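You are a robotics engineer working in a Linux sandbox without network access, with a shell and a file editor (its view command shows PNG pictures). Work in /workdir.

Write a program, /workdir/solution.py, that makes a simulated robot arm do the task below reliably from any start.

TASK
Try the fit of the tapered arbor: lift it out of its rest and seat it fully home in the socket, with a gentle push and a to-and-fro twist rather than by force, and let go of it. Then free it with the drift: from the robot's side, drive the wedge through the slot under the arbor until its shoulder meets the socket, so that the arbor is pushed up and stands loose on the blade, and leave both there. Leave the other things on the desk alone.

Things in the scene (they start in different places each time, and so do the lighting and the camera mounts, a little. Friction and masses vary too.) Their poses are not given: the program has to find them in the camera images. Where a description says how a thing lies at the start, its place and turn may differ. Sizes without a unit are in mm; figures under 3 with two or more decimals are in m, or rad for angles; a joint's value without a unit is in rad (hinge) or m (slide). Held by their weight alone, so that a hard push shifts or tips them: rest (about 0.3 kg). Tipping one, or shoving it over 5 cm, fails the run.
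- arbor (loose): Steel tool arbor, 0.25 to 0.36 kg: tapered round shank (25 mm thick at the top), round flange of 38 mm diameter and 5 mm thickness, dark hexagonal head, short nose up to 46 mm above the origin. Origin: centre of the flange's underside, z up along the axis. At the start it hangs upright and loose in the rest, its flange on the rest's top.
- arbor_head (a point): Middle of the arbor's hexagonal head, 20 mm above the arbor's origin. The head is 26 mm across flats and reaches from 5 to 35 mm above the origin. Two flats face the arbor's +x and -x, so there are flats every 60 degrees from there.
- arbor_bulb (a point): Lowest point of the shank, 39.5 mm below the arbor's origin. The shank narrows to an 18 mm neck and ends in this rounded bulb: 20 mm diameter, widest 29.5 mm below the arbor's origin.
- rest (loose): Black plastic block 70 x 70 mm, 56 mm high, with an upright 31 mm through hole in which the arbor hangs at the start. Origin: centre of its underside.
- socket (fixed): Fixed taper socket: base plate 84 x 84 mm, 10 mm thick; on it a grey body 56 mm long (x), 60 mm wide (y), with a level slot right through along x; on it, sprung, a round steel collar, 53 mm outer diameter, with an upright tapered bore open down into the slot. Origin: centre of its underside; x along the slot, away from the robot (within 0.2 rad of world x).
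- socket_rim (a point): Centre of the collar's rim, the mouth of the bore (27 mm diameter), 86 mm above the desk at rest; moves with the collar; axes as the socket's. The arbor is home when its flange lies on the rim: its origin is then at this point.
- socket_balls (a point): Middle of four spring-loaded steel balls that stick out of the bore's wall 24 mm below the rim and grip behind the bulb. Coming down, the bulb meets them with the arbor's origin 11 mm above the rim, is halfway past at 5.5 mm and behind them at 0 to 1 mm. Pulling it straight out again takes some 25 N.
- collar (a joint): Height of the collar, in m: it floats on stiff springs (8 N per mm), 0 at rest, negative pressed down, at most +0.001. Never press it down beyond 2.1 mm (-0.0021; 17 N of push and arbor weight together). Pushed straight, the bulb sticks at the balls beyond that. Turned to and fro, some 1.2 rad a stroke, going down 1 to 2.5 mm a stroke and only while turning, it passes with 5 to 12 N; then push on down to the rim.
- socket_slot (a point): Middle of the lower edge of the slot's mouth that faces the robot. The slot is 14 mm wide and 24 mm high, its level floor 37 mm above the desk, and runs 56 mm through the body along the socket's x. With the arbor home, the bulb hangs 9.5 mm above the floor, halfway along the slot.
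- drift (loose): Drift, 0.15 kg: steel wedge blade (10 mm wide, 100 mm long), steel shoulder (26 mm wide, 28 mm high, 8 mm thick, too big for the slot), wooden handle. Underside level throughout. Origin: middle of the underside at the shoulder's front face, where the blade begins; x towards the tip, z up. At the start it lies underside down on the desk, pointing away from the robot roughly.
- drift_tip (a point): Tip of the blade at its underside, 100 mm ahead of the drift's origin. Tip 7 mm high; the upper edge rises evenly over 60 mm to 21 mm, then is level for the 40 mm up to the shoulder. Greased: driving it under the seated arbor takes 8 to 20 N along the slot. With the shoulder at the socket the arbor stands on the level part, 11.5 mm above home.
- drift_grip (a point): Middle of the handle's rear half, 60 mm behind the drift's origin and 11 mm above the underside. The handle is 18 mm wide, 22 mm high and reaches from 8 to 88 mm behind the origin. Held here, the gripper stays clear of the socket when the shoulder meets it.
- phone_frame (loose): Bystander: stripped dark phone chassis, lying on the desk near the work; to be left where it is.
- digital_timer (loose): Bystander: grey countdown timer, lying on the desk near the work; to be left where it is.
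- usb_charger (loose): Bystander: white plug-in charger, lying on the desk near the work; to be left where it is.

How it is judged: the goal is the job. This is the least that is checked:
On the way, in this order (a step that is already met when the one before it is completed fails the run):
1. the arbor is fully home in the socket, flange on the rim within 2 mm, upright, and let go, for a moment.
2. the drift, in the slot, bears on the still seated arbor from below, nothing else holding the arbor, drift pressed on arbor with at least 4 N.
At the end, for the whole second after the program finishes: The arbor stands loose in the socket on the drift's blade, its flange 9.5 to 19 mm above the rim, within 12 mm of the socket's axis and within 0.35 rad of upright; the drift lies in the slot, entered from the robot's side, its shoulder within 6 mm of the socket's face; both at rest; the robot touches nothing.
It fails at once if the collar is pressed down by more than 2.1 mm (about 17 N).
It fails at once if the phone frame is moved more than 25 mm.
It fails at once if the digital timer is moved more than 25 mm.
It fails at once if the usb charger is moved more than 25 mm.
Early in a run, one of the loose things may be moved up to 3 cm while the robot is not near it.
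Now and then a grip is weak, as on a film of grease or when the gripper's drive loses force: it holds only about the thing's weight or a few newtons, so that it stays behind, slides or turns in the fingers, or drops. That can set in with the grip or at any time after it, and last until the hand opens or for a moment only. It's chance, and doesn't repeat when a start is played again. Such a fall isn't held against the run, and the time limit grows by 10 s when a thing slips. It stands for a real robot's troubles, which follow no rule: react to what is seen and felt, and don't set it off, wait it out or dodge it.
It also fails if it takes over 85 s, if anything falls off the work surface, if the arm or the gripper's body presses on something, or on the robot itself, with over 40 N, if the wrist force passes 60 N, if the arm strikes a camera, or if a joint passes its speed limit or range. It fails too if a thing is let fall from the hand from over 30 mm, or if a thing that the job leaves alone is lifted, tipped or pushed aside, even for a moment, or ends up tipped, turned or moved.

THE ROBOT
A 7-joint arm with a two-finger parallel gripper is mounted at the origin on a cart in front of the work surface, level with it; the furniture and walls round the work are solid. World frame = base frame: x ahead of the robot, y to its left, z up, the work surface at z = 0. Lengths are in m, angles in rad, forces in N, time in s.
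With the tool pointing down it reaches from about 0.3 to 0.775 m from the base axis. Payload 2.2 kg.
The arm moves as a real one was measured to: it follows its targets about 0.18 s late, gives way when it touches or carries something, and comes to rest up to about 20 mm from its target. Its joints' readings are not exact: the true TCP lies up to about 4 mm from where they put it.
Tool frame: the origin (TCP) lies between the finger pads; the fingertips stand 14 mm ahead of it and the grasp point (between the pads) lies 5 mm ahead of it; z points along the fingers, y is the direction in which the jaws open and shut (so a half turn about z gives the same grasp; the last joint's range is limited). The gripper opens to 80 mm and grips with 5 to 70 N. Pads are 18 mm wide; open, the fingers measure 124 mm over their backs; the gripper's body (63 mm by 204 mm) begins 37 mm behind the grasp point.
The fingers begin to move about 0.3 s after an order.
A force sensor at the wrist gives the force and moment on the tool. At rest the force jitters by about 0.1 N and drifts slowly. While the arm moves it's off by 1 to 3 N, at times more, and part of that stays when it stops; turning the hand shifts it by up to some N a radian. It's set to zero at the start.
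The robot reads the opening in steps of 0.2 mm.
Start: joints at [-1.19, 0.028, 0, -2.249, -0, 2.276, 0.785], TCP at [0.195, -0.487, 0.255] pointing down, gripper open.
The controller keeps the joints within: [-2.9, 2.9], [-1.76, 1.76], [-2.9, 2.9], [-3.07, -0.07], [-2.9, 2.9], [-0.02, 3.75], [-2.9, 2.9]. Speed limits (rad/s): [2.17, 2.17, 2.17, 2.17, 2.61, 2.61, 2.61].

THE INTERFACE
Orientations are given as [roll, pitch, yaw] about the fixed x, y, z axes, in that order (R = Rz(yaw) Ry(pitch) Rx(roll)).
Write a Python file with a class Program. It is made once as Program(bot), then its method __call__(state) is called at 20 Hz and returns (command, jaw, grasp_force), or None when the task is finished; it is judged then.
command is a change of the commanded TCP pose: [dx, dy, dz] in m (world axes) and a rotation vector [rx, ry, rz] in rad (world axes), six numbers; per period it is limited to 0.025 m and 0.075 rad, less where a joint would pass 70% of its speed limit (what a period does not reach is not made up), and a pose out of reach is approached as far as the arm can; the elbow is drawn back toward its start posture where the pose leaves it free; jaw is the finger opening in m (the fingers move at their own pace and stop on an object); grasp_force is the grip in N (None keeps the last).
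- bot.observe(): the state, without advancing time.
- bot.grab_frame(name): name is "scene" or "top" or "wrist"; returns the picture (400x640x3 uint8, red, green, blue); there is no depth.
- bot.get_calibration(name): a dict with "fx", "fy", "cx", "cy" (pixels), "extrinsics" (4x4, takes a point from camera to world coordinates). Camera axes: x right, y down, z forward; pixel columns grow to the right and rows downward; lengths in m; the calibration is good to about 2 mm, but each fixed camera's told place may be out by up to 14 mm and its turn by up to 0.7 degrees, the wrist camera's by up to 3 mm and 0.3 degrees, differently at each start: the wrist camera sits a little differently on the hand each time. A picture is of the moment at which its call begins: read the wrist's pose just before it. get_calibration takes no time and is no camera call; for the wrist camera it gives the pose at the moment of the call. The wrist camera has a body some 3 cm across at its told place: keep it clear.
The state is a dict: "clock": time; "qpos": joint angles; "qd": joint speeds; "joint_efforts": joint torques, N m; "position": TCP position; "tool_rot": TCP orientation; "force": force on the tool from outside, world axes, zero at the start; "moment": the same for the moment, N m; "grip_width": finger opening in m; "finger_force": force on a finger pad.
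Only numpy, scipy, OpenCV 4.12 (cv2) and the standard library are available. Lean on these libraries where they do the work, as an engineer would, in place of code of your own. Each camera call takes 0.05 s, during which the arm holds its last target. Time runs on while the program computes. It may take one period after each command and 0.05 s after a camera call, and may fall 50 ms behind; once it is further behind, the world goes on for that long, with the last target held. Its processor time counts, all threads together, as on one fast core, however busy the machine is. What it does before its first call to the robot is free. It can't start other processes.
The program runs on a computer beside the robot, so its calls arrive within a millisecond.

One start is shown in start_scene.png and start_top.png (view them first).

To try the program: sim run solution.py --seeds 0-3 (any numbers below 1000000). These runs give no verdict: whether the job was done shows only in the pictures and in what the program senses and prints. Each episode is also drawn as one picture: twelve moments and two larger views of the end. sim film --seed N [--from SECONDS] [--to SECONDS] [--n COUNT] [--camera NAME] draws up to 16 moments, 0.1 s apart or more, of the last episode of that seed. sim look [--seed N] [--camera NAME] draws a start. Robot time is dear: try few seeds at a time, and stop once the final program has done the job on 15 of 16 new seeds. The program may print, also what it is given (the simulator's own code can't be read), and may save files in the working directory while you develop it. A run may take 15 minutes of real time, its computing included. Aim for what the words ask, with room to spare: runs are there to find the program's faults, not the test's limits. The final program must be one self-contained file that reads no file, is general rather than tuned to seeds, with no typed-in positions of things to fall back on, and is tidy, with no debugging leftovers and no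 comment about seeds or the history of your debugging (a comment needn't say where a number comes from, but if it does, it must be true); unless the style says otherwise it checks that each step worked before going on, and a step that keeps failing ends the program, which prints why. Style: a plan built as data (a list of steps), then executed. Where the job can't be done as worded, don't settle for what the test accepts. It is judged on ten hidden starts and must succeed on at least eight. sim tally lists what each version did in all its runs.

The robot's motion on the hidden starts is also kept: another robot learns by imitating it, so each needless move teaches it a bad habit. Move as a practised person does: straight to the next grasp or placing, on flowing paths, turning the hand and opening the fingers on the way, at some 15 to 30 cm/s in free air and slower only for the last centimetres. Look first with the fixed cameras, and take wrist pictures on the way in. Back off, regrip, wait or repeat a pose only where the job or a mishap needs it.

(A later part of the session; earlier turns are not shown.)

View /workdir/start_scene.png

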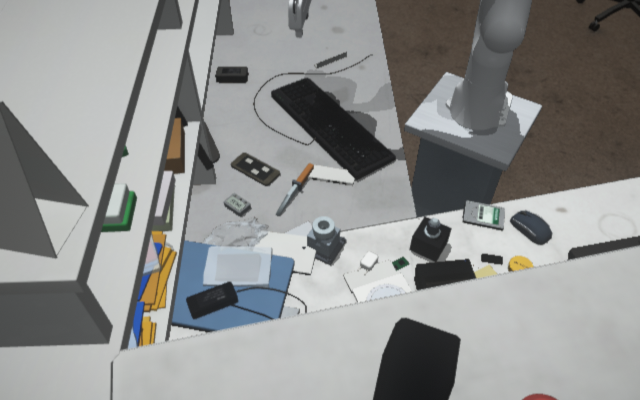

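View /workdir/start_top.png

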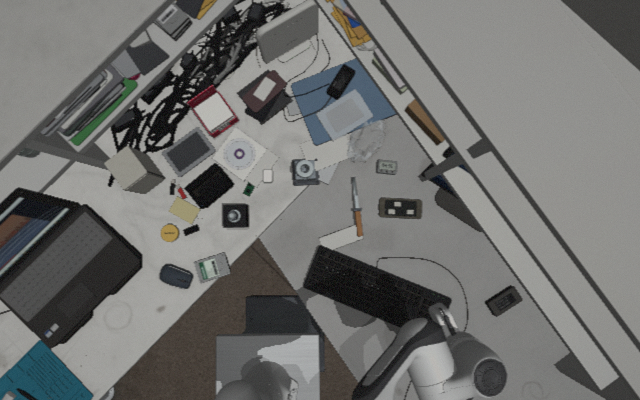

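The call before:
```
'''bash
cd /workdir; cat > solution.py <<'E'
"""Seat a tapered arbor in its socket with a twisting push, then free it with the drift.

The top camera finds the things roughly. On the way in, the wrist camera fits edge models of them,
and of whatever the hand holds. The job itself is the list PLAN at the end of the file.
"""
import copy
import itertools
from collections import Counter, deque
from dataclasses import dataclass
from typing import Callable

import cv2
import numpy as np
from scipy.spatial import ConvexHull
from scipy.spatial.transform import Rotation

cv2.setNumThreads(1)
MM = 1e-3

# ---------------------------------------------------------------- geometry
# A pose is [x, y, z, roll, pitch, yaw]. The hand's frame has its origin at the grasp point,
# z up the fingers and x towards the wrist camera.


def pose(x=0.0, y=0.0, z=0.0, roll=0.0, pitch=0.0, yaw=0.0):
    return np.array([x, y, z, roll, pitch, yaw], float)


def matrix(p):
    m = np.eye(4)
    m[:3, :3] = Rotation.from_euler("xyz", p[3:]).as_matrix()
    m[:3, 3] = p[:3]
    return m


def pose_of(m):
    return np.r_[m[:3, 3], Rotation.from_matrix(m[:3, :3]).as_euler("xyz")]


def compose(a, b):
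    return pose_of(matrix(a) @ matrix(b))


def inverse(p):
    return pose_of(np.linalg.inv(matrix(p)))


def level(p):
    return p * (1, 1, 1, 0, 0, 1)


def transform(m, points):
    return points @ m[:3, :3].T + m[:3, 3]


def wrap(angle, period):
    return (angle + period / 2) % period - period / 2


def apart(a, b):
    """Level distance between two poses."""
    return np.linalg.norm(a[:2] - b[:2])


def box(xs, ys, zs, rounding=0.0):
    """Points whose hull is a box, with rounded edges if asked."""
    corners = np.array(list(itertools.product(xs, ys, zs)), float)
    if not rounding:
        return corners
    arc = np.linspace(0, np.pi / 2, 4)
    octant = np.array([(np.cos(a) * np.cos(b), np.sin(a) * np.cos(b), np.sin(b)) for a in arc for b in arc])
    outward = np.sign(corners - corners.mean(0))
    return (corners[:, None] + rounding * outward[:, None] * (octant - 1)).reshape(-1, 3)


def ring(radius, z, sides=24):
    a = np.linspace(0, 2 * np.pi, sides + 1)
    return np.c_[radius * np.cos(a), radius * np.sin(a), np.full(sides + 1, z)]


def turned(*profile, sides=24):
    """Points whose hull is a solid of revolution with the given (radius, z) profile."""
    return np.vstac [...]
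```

```text
seed 1: ran (28.55 s, 0.1 s of it while the program computed)
  peaks (forces smoothed over 0.04 s; joint_speed as a share of its limit): {'wrist_N': 17.38, 'joint_speed': 0.48}
  printed:
    /workdir/data/run_1799215711436.pkl
      0.2 s  done: look over the desk
      5.2 s  done: grasp the arbor
      8.7 s  done: carry the arbor into the bore
     14.9 s  done: twist the arbor home
     15.3 s  done: let go of the arbor
     19.1 s  done: grasp the drift
     22.9 s  done: bring the drift's tip to the slot
     26.1 s  done: drive the drift through
     27.2 s  done: let go of the drift
seed 1 drawn, picture: /workdir/pics/film_6_1.png
1 run
1  0.05 pads    [   1.3    1.9    2.2    0.0    0.0    0.6] 0.52 160 [ 194.6 -486.1  253.1]
1  0.05 SOCKET  [ 222.9 -437.1    0.0    0.0    0.0  153.5] 0.23 189 [ 194.6 -486.1  253.1]
1  0.05 REST    [ 448.5  498.6    0.0    0.0    0.0  273.1] 0.23 240 [ 194.6 -486.1  253.1]
1  0.05 DRIFT   [ 558.8 -224.7    0.0    0.0    0.0  -53.9] 0.59 281 [ 194.6 -486.1  253.1]
2  2.25 REST    [ 498.3   66.6   -2.6   -6.9    0.7  -82.4] 0.77 352 [ 384.4  -93.0  185.2]
2  2.25 ARBOR   [ 498.2   66.7   54.2   -2.2   -1.0 -569.4] 0.74 419 [ 384.4  -93.0  185.2]
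3  2.55 ARBOR   [ 497.0   67.7   55.2   -2.9    2.3  480.3] 0.74 461 [ 413.2  -32.6  172.4]
4  2.85 ARBOR   [ 495.9   68.8   55.0   -4.5    2.6  478.8] 0.79 456 [ 445.8   15.8  161.3]
5  3.15 ARBOR   [ 495.4   69.1   55.2   -6.3    1.6  481.5] 0.76 455 [ 468.9   42.5  152.4]
6  3.45 ARBOR   [ 495.2   69.3   55.4   -3.7    3.2  483.8] 0.66 460 [ 487.1   58.2  147.6]
7  3.75 ARBOR   [ 494.9   69.3   55.5   -6.1    1.8  486.8] 0.60 457 [ 496.9   73.0  138.7]
8  4.05 ARBOR   [ 494.8   69.8   55.5   -7.0    2.3  491.5] 0.64 449 [ 497.4   70.8  116.8]
9  4.35 ARBOR   [ 494.7   70.4   55.7   -5.6    2.4  489.9] 0.63 446 [ 496.3   69.2   90.1]
10  6.25 ARBOR   [  -0.3   -0.2  -16.6   -0.1   -2.0   -7.1] 0.48 338 [ 525.1   46.2  169.7]
10  6.25 SOCKET  [ 658.4  -74.7    0.9   -4.2   -1.2  148.1] 0.43 314 [ 525.1   46.2  169.7]
11  6.55 ARBOR   [  -0.4   -0.2  -16.7   -0.3   -1.5   -7.3] 0.49 350 [ 566.7    9.4  169.5]
11  6.55 SOCKET  [ 659.1  -73.2    1.3   -0.5   -0.6  152.1] 0.51 347 [ 566.7    9.4  169.5]
12  6.85 ARBOR   [  -0.3   -0.2  -16.6   -0.5   -0.6   -9.5] 0.47 351 [ 610.0  -20.7  169.7]
12  6.85 SOCKET  [ 659.8  -73.8    0.1   -6.1    0.6  153.5] 0.53 343 [ 610.0  -20.7  169.7]
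13  7.15 ARBOR   [  -0.3   -0.2  -19.7   -0.3    1.1    2.5] 0.46 349 [ 644.4  -57.7  175.6]
13  7.15 SOCKET  [ 660.4  -73.7   -1.1   -7.4    1.7  150.4] 0.47 352 [ 644.4  -57.7  175.6]
14  7.45 ARBOR   [  -0.4   -0.2  -19.8    0.0    2.4    6.4] 0.45 372 [ 664.1  -77.3  168.3]
14  7.45 SOCKET  [ 660.8  -73.3   -1.3  -10.2    1.9  149.3] 0.41 346 [ 664.1  -77.3  168.3]
15  7.75 ARBOR   [  -0.3   -0.2  -19.7    0.4    3.2    7.8] 0.46 370 [ 663.2  -76.0  155.5]
15  7.75 SOCKET  [ 660.9  -73.1   -1.0  -10.1    1.8  150.6] 0.39 340 [ 663.2  -76.0  155.5]
16  8.05 ARBOR   [  -0.3   -0.2  -19.7    0.8    3.8    6.9] 0.43 372 [ 666.0  -73.3  155.6]
16  8.05 SOCKET  [ 660.8  -73.0   -0.7  -10.5    2.2  149.6] 0.37 337 [ 666.0  -73.3  155.6]
17  8.35 ARBOR   [  -0.4   -0.2  -19.7    1.1    4.1    5.9] 0.42 372 [ 663.9  -73.2  143.6]
17  8.35 SOCKET  [ 660.8  -72.6   -0.8  -10.1    2.5  149.2] 0.39 328 [ 663.9  -73.2  143.6]
18  9.15 ARBOR   [  -0.3   -0.2  -19.7    1.3    4.6    4.9] 0.43 371 [ 661.5  -71.0  122.0]
19 10.00 ARBOR   [  -0.3   -0.2  -19.7    1.4    5.5    5.2] 0.43 368 [ 660.9  -69.4  120.6]
20 11.15 ARBOR   [  -0.3   -0.1  -19.6    1.7    5.4    3.0] 0.42 370 [ 660.7  -71.7  120.3]
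21 12.25 ARBOR   [  -0.3   -0.2  -19.7    1.8    6.3    7.3] 0.43 369 [ 660.9  -69.9  119.6]
22 13.35 ARBOR   [  -0.3   -0.1  -19.5    2.1    6.1    5.9] 0.44 370 [ 660.9  -72.3  117.4]
23 14.45 ARBOR   [  -0.3   -0.2  -19.6    2.2    6.8    8.2] 0.46 370 [ 661.0  -70.5  113.5]
24 14.95 DRIFT   [ 581.1 -236.9    0.0    0.0    0.0  -59.4] 0.68 280 [ 660.5  -70.6  109.8]
25 15.30 ARBOR   [ 660.1  -70.5   85.3    0.0    0.0 -264.8] 0.28 384 [ 661.2  -73.1  111.1]
25 15.30 SOCKET  [ 660.6  -71.0    0.7    0.0    0.0  150.4] 0.42 273 [ 661.2  -73.1  111.1]
26 16.30 DRIFT   [ 587.0 -258.5    1.0   -1.8   -1.3  -86.9] 0.65 452 [ 644.2 -121.2  176.0]
27 16.60 DRIFT   [ 588.7 -257.5   -0.1   -1.6   -1.4  -81.1] 0.69 417 [ 607.7 -166.9  155.7]
28 16.90 DRIFT   [ 589.9 -256.6   -0.7    0.5   -1.2  -77.1] 0.67 432 [ 579.9 -193.9  131.2]
29 17.20 DRIFT   [ 591.8 -255.9   -1.3    0.6   -2.3  -76.8] 0.79 474 [ 550.3 -229.6  108.0]
30 17.50 DRIFT   [ 593.3 -255.5   -0.6   -1.0   -1.7  -78.3] 0.71 460 [ 531.3 -255.2   76.4]
31 17.80 DRIFT   [ 593.4 -255.5   -0.6    1.9   -1.2  -77.0] 0.71 417 [ 528.9 -251.4   51.5]
32 18.10 DRIFT   [ 593.3 -255.5   -1.0    5.7   -2.2  -76.0] 0.69 403 [ 537.6 -248.5   35.6]
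33 19.50 DRIFT   [  39.5   -0.3  -31.9    0.5  394.3    1.2] 0.67 353 [ 543.5 -251.9   18.2]
34 19.80 DRIFT   [  37.3   -0.2  -34.0    0.8  437.6    2.4] 0.63 337 [ 548.5 -254.1   37.2]
35 20.10 DRIFT   [  37.1   -0.2  -34.3    1.2  440.4    1.7] 0.72 330 [ 531.6 -225.7   67.2]
35 20.10 SOCKET  [ 665.6  -66.1    0.3    0.0    0.0  159.5] 0.45 255 [ 531.6 -225.7   67.2]
36 20.40 DRIFT   [  37.1   -0.2  -34.5    1.6  439.6    2.1] 0.75 328 [ 495.3 -181.5   85.1]
36 20.40 SOCKET  [ 664.1  -67.5    1.9    0.0    0.0  157.9] 0.45 229 [ 495.3 -181.5   85.1]
37 20.70 DRIFT   [  37.0   -0.3  -34.7    1.9  442.0    1.7] 0.77 332 [ 472.8 -144.7   99.7]
37 20.70 SOCKET  [ 663.1  -67.1    2.3    0.0    0.0  157.3] 0.50 166 [ 472.8 -144.7   99.7]
38 21.00 DRIFT   [  37.0   -0.3  -34.6    2.2  441.5    1.9] 0.73 331 [ 469.3 -107.2  101.0]
38 21.00 SOCKET  [ 662.1  -66.6    2.4    0.0    0.0  157.8] 0.51 159 [ 469.3 -107.2  101.0]
39 21.30 DRIFT   [  37.0   -0.3  -34.6    2.4  441.8    1.8] 0.75 330 [ 469.7  -92.7   95.8]
39 21.30 SOCKET  [ 661.7  -66.4    2.3    0.0    0.0  157.9] 0.51 156 [ 469.7  -92.7   95.8]
40 21.60 DRIFT   [  37.0   -0.3  -34.7    2.9  441.1    2.2] 0.76 331 [ 466.6  -98.2   82.4]
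41 21.90 DRIFT   [  37.0   -0.3  -34.6    3.3  442.2    1.8] 0.75 330 [ 473.4  -95.0   63.6]
42 22.20 DRIFT   [  37.0   -0.3  -34.6    3.5  442.4    1.8] 0.74 329 [ 478.3  -94.6   60.7]
43 22.50 DRIFT   [  37.0   -0.2  -34.6    3.7  442.8    1.7] 0.76 329 [ 478.6  -94.4   60.7]
44 22.80 DRIFT   [  37.0   -0.3  -34.6    3.8  442.4    1.8] 0.75 329 [ 478.5  -94.6   60.2]
45 23.15 DRIFT   [  37.1   -0.3  -34.6    4.0  441.6    1.9] 0.77 329 [ 478.7  -95.0   60.5]
46 23.50 DRIFT   [  37.0   -0.3  -34.7    4.1  442.1    1.7] 0.74 329 [ 483.5  -94.1   63.2]
47 23.85 DRIFT   [  37.0   -0.3  -34.7    4.1  442.8    1.6] 0.74 330 [ 492.7  -92.2   64.7]
48 24.20 DRIFT   [  37.0   -0.3  -34.6    4.1  442.2    1.3] 0.74 329 [ 502.9  -91.4   64.9]
49 24.55 DRIFT   [  36.9   -0.3  -34.7    4.0  444.6    1.1] 0.73 329 [ 517.7  -88.5   58.9]
50 24.90 DRIFT   [  37.2   -0.2  -34.3    3.8  437.5    1.3] 0.70 329 [ 529.2  -87.7   57.0]
51 25.25 DRIFT   [  37.4   -0.2  -34.1    3.9  430.8    1.0] 0.69 331 [ 535.2  -87.9   57.3]
52 25.60 DRIFT   [  37.3   -0.3  -34.3    4.0  433.9   -0.6] 0.64 328 [ 549.2  -85.6   58.3]
53 25.95 DRIFT   [  36.1   -0.5  -36.0    4.4  459.0   -1.6] 0.42 333 [ 580.1  -77.6   60.4]
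54 27.20 DRIFT   [ 630.5  -69.9   33.7    0.7   -0.2  144.5] 0.39 458 [ 570.8  -84.4  115.4]
 0.00 [ 194.6 -486.0  248.1 -1190.0] e [  -0.0   -0.0   -0.0   -0.0   -0.0   -0.0] tr [   0.0    0.0    0.0] F [   0.0    0.0    0.0] M 0.00 w80.6 f0
 0.40 [ 194.6 -486.0  248.1 -1190.0] e [  -0.1   -0.1    0.0    0.0    0.0   -0.3] tr [   0.0    0.0   -0.0] F [   0.1   -0.0    0.1] M 0.00 w80.6 f0
 0.60 [ 197.4 -481.5  244.6 -1181.7] e [  -3.1   -7.1   -1.4    0.1    7.1  -15.8] tr [   0.5    0.9    0.1] F [  -0.6   -0.8    0.3] M-0.01 w77.9 f0
 0.80 [ 218.8 -453.3  233.6 -1120.9] e [  -1.3  -17.8   -5.2    0.0   14.4  -35.5] tr [   0.9    2.8    0.6] F [  -0.3   -1.4   -0.1] M-0.01 w59.2 f0
 1.00 [ 248.8 -401.6  225.7 -1015.0] e [   4.6  -13.5   -4.1   -5.3   11.0  -28.1] tr [   0.5    4.7    1.2] F [   1.0    0.1    0.8] M 0.01 w50.2 f0
 1.20 [ 271.7 -348.4  219.8 -911.8] e [   3.4   -7.9   -1.1   -5.5    3.5  -23.3] tr [   0.0    5.8    1.5] F [   1.0    1.1   -0.3] M 0.02 w49.9 f0
 1.40 [ 292.9 -299.1  211.3 -811.1] e [   0.6   -6.1   -0.8   -1.4    0.2  -21.2] tr [  -0.2    6.6    1.5] F [   1.7    1.5   -0.3] M 0.03 w49.9 f0
 1.60 [ 316.5 -250.0  202.1 -704.9] e [   0.2   -4.6   -1.1    1.2   -0.3  -13.4] tr [  -0.2    7.2    1.7] F [   0.8    3.0   -1.1] M 0.03 w49.9 f0
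 1.80 [ 339.7 -201.5  193.8 -590.9] e [  -0.7   -3.6   -0.6    3.3   -1.7    2.1] tr [  -0.2    7.7    1.8] F [   0.9    2.9    0.6] M 0.04 w49.9 f0
 2.00 [ 360.6 -154.0  188.5 -480.2] e [  -3.8   -3.6    2.9   -0.3   -7.8   14.4] tr [   0.1    8.1    1.6] F [   1.6    2.7   -0.4] M 0.05 w49.9 f0
 2.20 [ 380.2 -105.4  182.8 -383.3] e [  -8.3   -2.5    6.1   -7.0  -15.6   12.8] tr [   0.9    8.5    1.0] F [   2.5    3.7   -0.8] M 0.05 w49.9 f0
 2.45 [ 402.8  -49.5  170.7 -281.0] e [ -14.3   -3.1    4.5    3.2  -10.2   -1.9] tr [   3.9    9.0   -0.1] F [   1.2    2.7    0.0] M 0.06 w49.9 f0
 2.70 [ 431.4   -4.8  162.1 -171.4] e [ -11.1   -3.9    5.1    0.3   -3.6   -8.8] tr [   6.4    9.6   -1.2] F [   2.0    3.9    0.7] M 0.05 w49.9 f0
 2.95 [ 455.3   28.1  152.7  -38.5] e [  -5.5    4.3    1.8   -0.9    1.2  -32.0] tr [   9.2    8.9   -2.3] F [   0.9    4.6    0.3] M 0.10 w49.9 f0
 3.15 [ 468.9   42.5  147.4   92.4] e [  -2.1    6.5   -0.5    4.4    1.8  -35.7] tr [  10.6    6.5   -2.4] F [   1.6    5.0    0.3] M 0.08 w49.9 f0
 3.40 [ 484.3   55.1  143.4  278.4] e [   0.4    2.5   -0.5    5.1   -4.5  -29.2] tr [  11.2    5.4   -2.3] F [   1.1    4.5    0.2] M 0.08 w49.9 f0
 3.65 [ 495.5   70.6  137.8  433.8] e [   1.2    3.5    1.4    3.3   -6.2  -27.0] tr [  10.8    4.1   -2.7] F [   0.9    6.2   -0.5] M 0.11 w49.9 f0
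 3.90 [ 496.8   72.7  123.7  490.3] e [   1.5    3.6    4.8    3.3    8.0    8.5] tr [  10.0    2.1   -4.0] F [   0.1    6.3    0.1] M 0.10 w49.9 f0
 4.15 [ 497.6   69.8  101.8  501.1] e [   2.4    0.5    2.3    3.4    3.0   17.2] tr [   9.0    1.3   -5.4] F [   0.9    5.8    0.2] M 0.10 w49.9 f0
 4.35 [ 496.2   69.2   85.1  505.7] e [   1.3   -0.1   -2.3    6.9    2.6   19.4] tr [   8.3    1.3   -5.2] F [   0.5    6.1    0.1] M 0.10 w49.9 f0
 4.60 [ 495.1   69.7   73.7  509.3] e [   0.2    0.1   -4.0    5.6    2.4   19.5] tr [   8.0    1.3   -3.4] F [   0.8    6.0   -0.0] M 0.10 w49.9 f0
 4.80 [ 495.6   69.3   72.5  510.3] e [   0.8   -0.5   -3.1   -0.9    2.3   18.7] tr [   7.7    1.4   -1.8] F [   0.6    6.3    0.3] M 0.11 w47.9 f0
 5.00 [ 496.2   69.1   72.3  507.7] e [   1.4   -0.7   -3.2   -5.9    3.0   16.1] tr [   7.1    1.7   -0.2] F [  -1.7    7.3    2.6] M 0.11 w29.3 f1
 5.20 [ 496.2   70.0   72.3  500.7] e [   1.3    0.2   -3.3   -5.6    3.3    9.2] tr [   6.5    1.6    1.4] F [  -0.7    6.5    2.4] M 0.13 w25.7 f70
 5.40 [ 496.4   70.0   72.4  487.7] e [   1.5    0.2   -3.6   -2.6    2.5   -3.8] tr [   5.8    1.5    3.1] F [   0.6    6.2   -0.2] M 0.12 w25.7 f70
 5.60 [ 497.3   70.5   74.3  473.6] e [   2.5    0.7  -10.9    0.4   -1.9  -17.9] tr [   5.0    1.4    5.9] F [  -0.1    6.3   -3.7] M 0.11 w25.7 f70
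 5.80 [ 499.4   70.3   93.8  468.6] e [   4.5    0.5  -19.8    0.8   -1.9  -23.1] tr [   4.1    1.2    9.9] F [   0.8    6.1   -4.4] M 0.10 w25.7 f70
 6.00 [ 504.4   66.1  135.2  485.9] e [   1.8    2.2   -7.3   -8.2   -4.6  -14.9] tr [   3.2    0.9   13.3] F [  -0.7    5.6   -1.5] M 0.10 w25.7 f70
 6.20 [ 519.5   52.2  161.9  523.0] e [  -9.1    7.7    9.5  -17.3   -9.0   -8.9] tr [   4.1   -0.2   12.6] F [  -0.7    7.7   -1.6] M 0.11 w25.7 f70
 6.45 [ 552.3   20.0  166.3  565.4] e [ -14.0    3.8    8.5  -13.6   -3.8  -11.8] tr [   8.3   -1.9    9.4] F [   0.5    6.0   -2.9] M 0.11 w25.7 f70
 6.70 [ 590.6   -6.0  163.7  608.9] e [  -8.8    4.0    1.1   -3.0    3.5   -7.3] tr [  10.7   -2.5    8.5] F [  -0.4    4.6   -2.1] M 0.10 w25.7 f70
 6.95 [ 623.4  -33.5  167.4  647.4] e [  -4.0    4.6    0.8   -0.5    4.6    0.4] tr [  12.1   -3.5    8.4] F [  -0.5    6.7   -1.6] M 0.12 w25.9 f25
 7.15 [ 644.4  -57.7  170.6  667.7] e [  -1.5    0.7    1.8   -0.3    3.9    1.4] tr [  13.1   -4.4    8.0] F [  -0.3    7.7   -2.4] M 0.12 w25.7 f70
 7.40 [ 662.8  -76.7  166.0  681.8] e [   4.3   -4.7    1.7    0.6    1.4    2.7] tr [  12.3   -3.1    6.5] F [   0.4    5.5   -2.1] M 0.09 w25.7 f70
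 7.65 [ 663.4  -76.7  152.6  684.0] e [   3.3   -3.5   -1.3   12.9   10.2    4.0] tr [   9.8   -0.8    6.4] F [   0.0    6.0   -3.0] M 0.09 w25.7 f70
 7.90 [ 664.4  -74.3  150.6  685.8] e [   3.7   -1.2   -0.2   12.4    6.7    5.8] tr [   7.8    0.5    7.3] F [   0.1    6.4   -2.5] M 0.09 w25.7 f70
 8.15 [ 666.0  -73.0  148.2  687.0] e [   5.0   -0.1    4.4    4.7   -1.0    7.0] tr [   5.0    0.7    5.8] F [   0.4    6.4   -1.9] M 0.10 w25.7 f70
 8.35 [ 663.9  -73.2  138.6  686.5] e [   2.9   -0.3    2.2    3.0   -1.0    6.5] tr [   3.2    0.8    4.1] F [  -0.4    6.5   -2.3] M 0.10 w25.7 f70
 8.60 [ 661.6  -73.2  124.6  685.8] e [   0.6   -0.4   -1.9    2.9    0.3    5.8] tr [   2.5    1.0    4.1] F [  -0.3    7.1   -2.9] M 0.10 w25.7 f70
 8.80 [ 661.4  -72.4  118.3  685.3] e [   0.5    0.0   -1.2    2.0   -0.8    6.0] tr [   2.3    1.1    1.3] F [  -0.5    6.9   -1.2] M 0.11 w25.7 f70
 9.00 [ 661.4  -72.0  117.3  644.8] e [   0.4    0.2   -2.1    4.4   -3.2   30.9] tr [   1.9    1.1    1.5] F [  -1.2    7.3    0.2] M 0.15 w25.7 f70
 9.25 [ 661.0  -70.6  116.4  401.4] e [  -0.1    1.7   -1.8    0.2    1.7   75.8] tr [   1.7    0.4    1.4] F [   0.4    6.6   -0.7] M 0.06 w25.7 f70
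 9.45 [ 660.7  -70.3  116.0  189.6] e [  -0.4    2.1   -1.2   -3.7    1.8   66.5] tr [   1.9   -0.6    1.3] F [   0.3    7.0   -0.7] M 0.13 w25.7 f70
 9.65 [ 660.7  -70.0  115.8  -72.8] e [  -0.4    2.5   -0.7   -4.1    0.3   74.1] tr [   2.1   -1.8    1.2] F [   0.5    5.7    0.3] M 0.13 w25.7 f70
 9.85 [ 660.8  -69.7  115.7 -341.2] e [  -0.4    2.9   -0.3   -4.7   -1.8   75.1] tr [   2.3   -3.3    1.5] F [  -0.2    5.5    0.9] M 0.11 w25.7 f70
10.10 [ 660.9  -69.5  115.6 -546.8] e [  -0.3    3.1   -0.2   -4.9   -3.9   39.5] tr [   2.5   -5.3    1.3] F [   0.1    5.6    0.7] M 0.09 w25.7 f70
10.30 [ 660.8  -69.6  115.4 -509.6] e [  -0.4    2.9   -0.3   -3.3   -2.6  -51.4] tr [   2.5   -7.0    1.4] F [  -0.2    4.4    2.1] M-0.05 w25.7 f70
10.50 [ 660.4  -70.4  114.7 -288.4] e [  -0.7    2.0   -0.9    6.7    2.2  -97.8] tr [   2.9   -8.2    5.3] F [   1.5    7.2    2.6] M-0.04 w25.7 f70
10.70 [ 660.4  -70.9  114.9  -20.8] e [  -0.6    1.4   -0.3   10.7    0.9 -100.2] tr [   3.4   -8.9    5.3] F [   0.7    7.9    2.0] M-0.02 w25.7 f70
10.90 [ 660.6  -71.2  114.9  251.2] e [  -0.4    1.0    0.1    9.5   -1.8  -98.2] tr [   3.6   -9.2    5.1] F [   0.2    9.3    2.4] M 0.00 w25.7 f70
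11.10 [ 660.7  -71.6  115.3  482.3] e [  -0.2    0.6    0.4    8.8   -5.0  -89.4] tr [   3.7   -9.3    4.2] F [  -0.5    9.9    0.2] M 0.08 w25.7 f70
11.35 [ 660.7  -71.7  115.4  516.5] e [  -0.2    0.5    0.4    8.7   -5.7   42.2] tr [   3.8   -9.2    2.0] F [   0.1   10.4   -0.1] M 0.19 w25.7 f70
11.55 [ 660.7  -70.9  115.0  336.1] e [  -0.3    1.3   -0.2   -0.5    1.3   78.0] tr [   4.0   -9.2    0.2] F [   0.2    9.9    2.9] M 0.20 w25.7 f70
11.75 [ 660.8  -70.2  115.0   75.2] e [  -0.3    2.2   -0.3   -8.2    2.7   87.1] tr [   4.1   -9.9   -1.2] F [   0.4    9.2    1.7] M 0.18 w25.7 f70
11.95 [ 660.8  -70.1  114.9 -195.9] e [  -0.3    2.4   -0.2   -5.0    0.3   86.0] tr [   4.2  -10.8   -2.9] F [   0.6    8.8    3.0] M 0.16 w25.7 f70
12.15 [ 660.9  -70.0  114.7 -449.4] e [  -0.2    2.6   -0.3   -2.5   -0.7   83.7] tr [   4.4  -11.8   -4.6] F [   0.6    8.5    2.9] M 0.14 w25.7 f70
12.40 [ 660.8  -69.9  114.5 -535.6] e [  -0.2    2.6   -0.3   -3.1   -1.2  -19.8] tr [   4.6  -13.3   -5.4] F [   0.2    7.9    4.1] M 0.09 w25.7 f70
12.60 [ 660.6  -70.2  113.9 -405.3] e [  -0.4    2.3   -0.7   -0.7    1.2  -79.7] tr [   4.7  -14.4   -6.0] F [  -0.6    9.0    6.7] M-0.06 w25.7 f70
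12.80 [ 660.6  -71.0  113.3 -151.6] e [  -0.5    1.4   -1.2    4.6    3.0  -96.0] tr [   4.8  -14.9   -4.7] F [  -0.8    9.9    6.6] M-0.04 w25.7 f70
13.00 [ 660.6  -71.5  113.1  118.6] e [  -0.4    0.8   -0.8    6.7    1.5  -95.7] tr [   5.0  -15.0   -5.1] F [  -0.4   10.0    4.4] M-0.04 w25.7 f70
13.20 [ 660.8  -71.9  112.7  384.1] e [  -0.2    0.3   -0.6    6.6   -1.4  -95.2] tr [   5.0  -14.7   -6.4] F [  -1.8   12.0    4.8] M-0.00 w25.7 f70
13.45 [ 660.9  -72.3  112.3  526.6] e [  -0.1   -0.1   -0.6    7.2   -4.1  -33.8] tr [   4.8  -14.1   -7.5] F [  -2.3   11.5    5.0] M 0.06 w25.7 f70
13.65 [ 661.1  -72.1  112.2  451.9] e [   0.1    0.2   -0.5    3.9   -2.5   58.7] tr [   4.7  -13.5   -8.5] F [  -0.9   13.1    5.0] M 0.29 w25.7 f70
13.85 [ 661.2  -70.8  111.5  214.5] e [   0.2    1.6   -0.9   -6.4    2.5   91.4] tr [   4.5  -13.6   -8.9] F [  -0.4   11.5    5.2] M 0.27 w25.7 f70
14.05 [ 660.9  -70.9  110.7  -54.7] e [  -0.1    1.6   -1.3   -6.9    2.0   92.2] tr [   4.5  -14.0   -9.5] F [   0.8    9.7    5.9] M 0.24 w25.7 f70
14.25 [ 660.8  -70.8  109.7 -325.9] e [  -0.2    1.7   -1.8   -3.4    1.6   90.4] tr [   4.8  -14.6   -9.7] F [   1.5    9.0    5.8] M 0.19 w25.7 f70
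14.45 [ 661.0  -70.5  108.5 -519.8] e [  -0.1    2.1   -2.2   -4.5    1.2   70.4] tr [   4.9  -15.3   -9.4] F [   0.5    9.6    4.6] M 0.08 w25.7 f70
14.70 [ 660.9  -70.4  108.1 -499.6] e [  -0.2    2.1   -1.5   -4.4    1.9  -41.4] tr [   5.0  -16.3   -9.2] F [   0.5    8.2    4.7] M-0.08 w25.7 f70
14.90 [ 660.6  -70.5  105.5 -278.9] e [  -0.4    2.0   -3.1    1.2    5.0  -88.3] tr [   5.9  -11.8    2.7] F [   0.6   10.1    3.8] M 0.02 w25.7 f70
15.15 [ 660.8  -70.6  105.7  -26.3] e [  -0.2    1.5   -1.6    5.1    3.1  -79.7] tr [   6.1  -12.8    4.2] F [  -1.9    9.3    1.2] M 0.01 w25.7 f70
15.40 [ 660.8  -77.4  106.1  -66.0] e [   0.1   -6.5    0.8   -4.2   -2.8   62.4] tr [   6.1  -11.3    4.3] F [  -0.1    6.6    0.5] M 0.11 w40.9 f2
15.60 [ 660.9  -78.1  106.4 -161.2] e [   0.4   -7.6   -0.8   -9.6   -5.1   54.7] tr [   6.0   -7.6    4.1] F [   0.9    4.1   -0.6] M 0.06 w44.0 f0
15.80 [ 665.0  -76.4  114.5 -201.7] e [   4.5   -5.7  -13.8  -10.9  -15.1   12.0] tr [   5.3   -5.8    6.3] F [   1.9    3.9   -1.9] M 0.08 w40.2 f0
16.00 [ 667.4  -81.5  146.6 -214.4] e [  12.2   -2.8   -8.5  -12.4  -11.8   -7.3] tr [   3.0   -4.6    9.8] F [   2.8    3.1    0.9] M 0.07 w40.0 f0
16.20 [ 656.3 -102.9  170.8 -219.7] e [  18.6    3.2    7.7  -11.9   11.8  -35.2] tr [  -0.4   -4.9    9.2] F [   1.5    5.0    1.6] M 0.09 w40.0 f0
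16.45 [ 624.1 -149.9  161.9 -184.4] e [  11.2   -5.0    4.7   -4.4   20.2  -31.9] tr [  -4.5   -4.3    7.5] F [   0.8    3.3    0.1] M 0.06 w40.0 f0
16.70 [ 599.3 -176.0  141.5 -142.0] e [   5.1   -2.6    3.4    2.8   10.0  -11.9] tr [  -6.2   -2.7    6.6] F [   0.9    3.9    0.5] M 0.07 w40.0 f0
16.90 [ 581.2 -194.0  126.3 -118.9] e [   1.4    0.5    4.0    6.4    6.7   -2.0] tr [  -7.1   -2.7    5.7] F [   1.8    4.4    0.9] M 0.09 w40.0 f0
17.15 [ 555.9 -224.5  107.7  -98.3] e [  -4.6   -2.4    6.8    3.9    4.1    2.9] tr [  -6.7   -3.1    3.1] F [   1.1    5.0    1.4] M 0.06 w40.0 f0
17.40 [ 536.8 -249.7   81.3  -78.9] e [  -6.3   -1.9    5.8    0.2    9.2    3.2] tr [  -4.8   -2.8    0.4] F [  -0.3    3.1    0.5] M 0.06 w40.0 f0
17.65 [ 529.8 -256.1   57.5  -80.2] e [ -10.7   -3.5    3.4    4.7   -1.5   -3.1] tr [  -0.5   -0.9   -0.9] F [  -0.6    3.4    0.8] M 0.04 w40.0 f0
17.90 [ 534.3 -248.9   40.9  -79.5] e [  -7.4    3.2    3.4   11.1   -5.3   -2.6] tr [   4.4   -1.4   -2.3] F [   0.5    4.7    1.3] M 0.07 w40.0 f0
18.10 [ 539.6 -248.6   31.0  -71.4] e [  -2.8    3.3    1.4    8.2   -6.3    5.7] tr [   6.4   -3.2   -3.5] F [   0.7    4.3    1.5] M 0.07 w40.0 f0
18.35 [ 541.8 -252.3   19.8  -62.6] e [  -1.2   -0.5   -1.2   -1.2   -2.5   14.7] tr [   7.3   -3.5   -3.6] F [   0.2    4.3    1.6] M 0.07 w40.0 f0
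18.55 [ 543.0 -252.5   14.1  -60.6] e [  -0.4   -0.8   -1.7   -3.7   -1.3   16.0] tr [   7.7   -3.1   -3.0] F [  -0.1    4.2    1.4] M 0.07 w40.0 f0
18.75 [ 544.0 -251.8   12.7  -66.5] e [   0.6   -0.2   -2.3   -2.0   -1.3    9.5] tr [   7.6   -2.9   -1.8] F [   0.3    4.0    1.5] M 0.07 w37.9 f0
18.95 [ 544.6 -252.0   13.0  -72.3] e [   1.1   -0.3   -2.0   -0.7   -1.8    3.7] tr [   7.1   -2.8   -0.8] F [   0.3    4.5    1.6] M 0.13 w19.3 f1
19.15 [ 544.8 -252.1   13.0  -75.0] e [   1.3   -0.5   -1.9   -0.4   -1.6    0.9] tr [   6.5   -2.6    0.2] F [   0.2    3.8    0.1] M 0.08 w17.7 f70
19.35 [ 545.0 -252.2   13.2  -76.2] e [   1.6   -0.5   -2.2   -0.3   -1.7   -0.3] tr [   5.7   -2.3    1.1] F [   0.3    4.1    0.2] M 0.08 w17.9 f23
19.60 [ 547.2 -252.9   17.1  -77.6] e [   3.9   -1.8  -11.0   -2.9   -7.3   -1.9] tr [   4.5   -1.9    4.6] F [  -0.2    4.2   -0.1] M 0.09 w17.9 f23
19.80 [ 550.5 -254.3   32.6  -69.7] e [  10.3   -7.9   -9.6  -11.3  -16.0   -3.4] tr [   1.7    0.2    8.7] F [   1.4    2.6   -0.9] M 0.01 w17.7 f70
20.05 [ 538.8 -233.2   58.9  -35.6] e [  14.5   -8.9   -0.1    0.3  -12.1  -20.4] tr [  -3.5    4.2   10.2] F [   0.1    3.5   -0.1] M 0.02 w17.7 f70
20.30 [ 507.8 -194.7   74.0   18.8] e [  10.5   -8.3   -4.7   27.4   12.5  -52.5] tr [  -7.4    6.9   11.2] F [  -0.2    4.1   -1.1] M 0.06 w17.7 f70
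20.55 [ 483.2 -161.0   90.5  101.3] e [   2.9   -3.9   -0.1   19.3   10.0  -35.9] tr [  -8.8    7.7   11.5] F [  -0.6    4.5    0.4] M 0.09 w17.7 f70
20.80 [ 472.4 -130.4   96.3  165.9] e [  -5.3    1.5    2.2    0.9    3.4    8.5] tr [  -7.9    7.9   10.9] F [  -0.5    4.5   -0.1] M 0.12 w17.7 f70
21.00 [ 471.4 -106.8   96.5  196.2] e [  -5.3    8.5    2.1   -4.2    0.3   39.1] tr [  -5.7    5.9   10.1] F [  -0.3    5.4    0.0] M 0.10 w17.7 f70
21.25 [ 472.3  -91.3   92.7  189.9] e [  -4.2   10.6    4.2   -7.5    2.6   33.5] tr [  -3.4   -0.0    8.0] F [  -0.1    5.3   -0.4] M 0.13 w17.7 f70
21.50 [ 468.8  -97.6   83.6  174.1] e [  -9.8   -0.8    9.8  -24.1   10.5   17.6] tr [   0.9   -1.4    3.4] F [  -0.8    4.8    0.0] M 0.07 w17.7 f70
21.75 [ 471.7  -96.0   67.1  156.7] e [  -7.9   -1.7    4.8  -11.5    7.7   -0.1] tr [   6.2   -0.2   -0.4] F [  -0.2    4.6   -0.2] M 0.09 w17.7 f70
22.00 [ 477.9  -94.3   56.4  147.3] e [  -1.6   -0.6   -2.9    1.9    3.6   -9.7] tr [   8.6    0.4    0.0] F [  -0.3    4.7   -0.8] M 0.09 w17.7 f70
22.20 [ 480.4  -94.3   56.2  148.6] e [   1.0   -0.4   -2.5    3.2   -0.4   -8.4] tr [   8.5    0.7    1.5] F [  -0.2    4.7   -0.1] M 0.08 w17.7 f70
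22.45 [ 480.8  -94.1   56.2  152.2] e [   1.3    0.5   -2.3    4.1   -1.5   -5.0] tr [   7.7    0.5    2.9] F [  -0.3    4.6   -0.0] M 0.08 w17.7 f70
22.70 [ 480.7  -94.3   55.8  154.7] e [   1.0    0.6   -2.7    4.2   -1.1   -2.8] tr [   7.0    0.1    4.5] F [  -0.4    4.7    0.1] M 0.08 w17.7 f70
22.95 [ 480.6  -94.4   55.6  155.5] e [   1.0    0.6   -2.8    4.5   -1.5   -2.1] tr [   6.4   -0.3    6.3] F [  -0.2    5.0    0.3] M 0.08 w17.7 f70
23.15 [ 480.8  -94.7   56.0  156.1] e [   0.7    0.2   -2.3    3.2   -2.1   -1.6] tr [   5.9   -0.5    7.6] F [  -0.4    4.8    0.1] M 0.09 w17.7 f70
23.40 [ 483.1  -94.3   58.0  157.1] e [  -0.8   -0.2    0.1   -1.5   -5.2   -0.6] tr [   6.3   -0.4    8.1] F [  -0.6    4.5   -0.0] M 0.08 w17.7 f70
23.65 [ 490.3  -92.8   60.2  158.7] e [  -0.9   -0.1    3.5   -7.8  -12.9    1.0] tr [   6.9   -0.3    6.8] F [  -0.7    4.9    0.0] M 0.09 w17.7 f70
23.85 [ 494.8  -91.9   60.2  159.8] e [  -1.1    0.2    3.0   -7.0   -6.9    2.1] tr [   7.3   -0.5    5.1] F [  -0.2    4.4   -0.0] M 0.08 w17.7 f70
24.10 [ 501.5  -91.7   60.9  160.8] e [  -1.6   -0.7    4.3   -7.9   -1.1    2.8] tr [   8.4   -0.1    2.8] F [  -1.0    4.4   -0.1] M 0.07 w17.7 f70
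24.35 [ 510.6  -89.5   57.4  159.8] e [  -4.0   -0.1    2.0   -3.5    3.1    1.7] tr [  10.1    0.1    0.8] F [  -0.9    4.0   -0.6] M 0.08 w17.7 f70
24.55 [ 519.8  -88.2   54.4  158.5] e [  -2.2    0.1   -0.7   -0.1    1.8    0.4] tr [  11.4   -0.0    0.5] F [  -0.5    4.5   -1.1] M 0.08 w17.7 f70
24.80 [ 529.5  -87.2   52.4  158.4] e [  -2.4   -0.4   -3.1    1.7    4.9    0.1] tr [  12.7    0.1    1.7] F [  -5.1    4.4    0.5] M 0.16 w17.7 f70
25.05 [ 533.8  -87.4   52.5  159.0] e [ -10.5   -2.7   -4.1   -0.9   13.0    0.5] tr [  17.0    1.2    4.0] F [ -10.6    3.3    1.7] M 0.14 w17.7 f70
25.25 [ 537.3  -87.6   52.7  159.2] e [ -14.3   -4.1   -4.8   -1.9   19.3    0.7] tr [  23.0    2.9    6.6] F [ -16.1    2.6    2.6] M 0.15 w17.7 f70
25.50 [ 545.8  -86.4   53.6  159.4] e [ -12.4   -3.8   -3.9   -1.4   19.7    1.1] tr [  31.7    5.5    9.6] F [ -17.4    1.7    0.3] M 0.08 w17.7 f70
25.75 [ 561.1  -83.3   54.0  157.7] e [  -3.7   -1.8   -1.9    1.9    8.6   -0.8] tr [  36.0    6.8   11.1] F [ -11.4    2.2   -1.8] M-0.02 w17.7 f70
25.95 [ 582.2  -77.3   55.9  159.1] e [  11.5    3.7    2.9    5.1  -10.9    0.2] tr [  33.5    6.0    9.8] F [  -1.6    2.3   -4.8] M-0.35 w17.7 f70
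26.20 [ 586.2  -77.1   54.3  159.2] e [   6.8    2.0   -0.4    4.8   -7.0   -0.8] tr [  10.2    3.2   15.9] F [  -5.3    4.1   -0.7] M 0.10 w17.7 f70
26.40 [ 586.7  -77.1   55.0  159.7] e [   1.6    0.7    0.7    1.3   -5.8    0.1] tr [   8.7    2.6   15.9] F [  -0.6    4.2    0.4] M 0.09 w19.7 f0
26.60 [ 590.6  -75.5   61.5  164.4] e [   4.3    1.6    7.3   -6.9  -16.3    5.8] tr [   7.0    2.0   13.3] F [  -0.3    5.0    1.3] M 0.08 w37.5 f0
26.80 [ 591.8  -75.7   64.7  161.9] e [   9.6    2.1    1.8   -5.6  -21.8    3.4] tr [   4.5    1.3   11.2] F [  -0.3    4.5    1.0] M 0.09 w40.0 f0
27.00 [ 586.4  -78.7   82.2  148.0] e [  17.0    1.1   -8.2    7.8  -27.8  -10.5] tr [   0.9    0.9   12.6] F [  -0.0    5.1    1.2] M 0.09 w40.0 f0
27.20 [ 573.0  -84.1  110.9  149.5] e [  10.4   -3.1    5.8    4.6  -14.9   -8.9] tr [  -3.9    1.2   13.7] F [  -0.1    4.3    2.5] M 0.06 w40.0 f0
```

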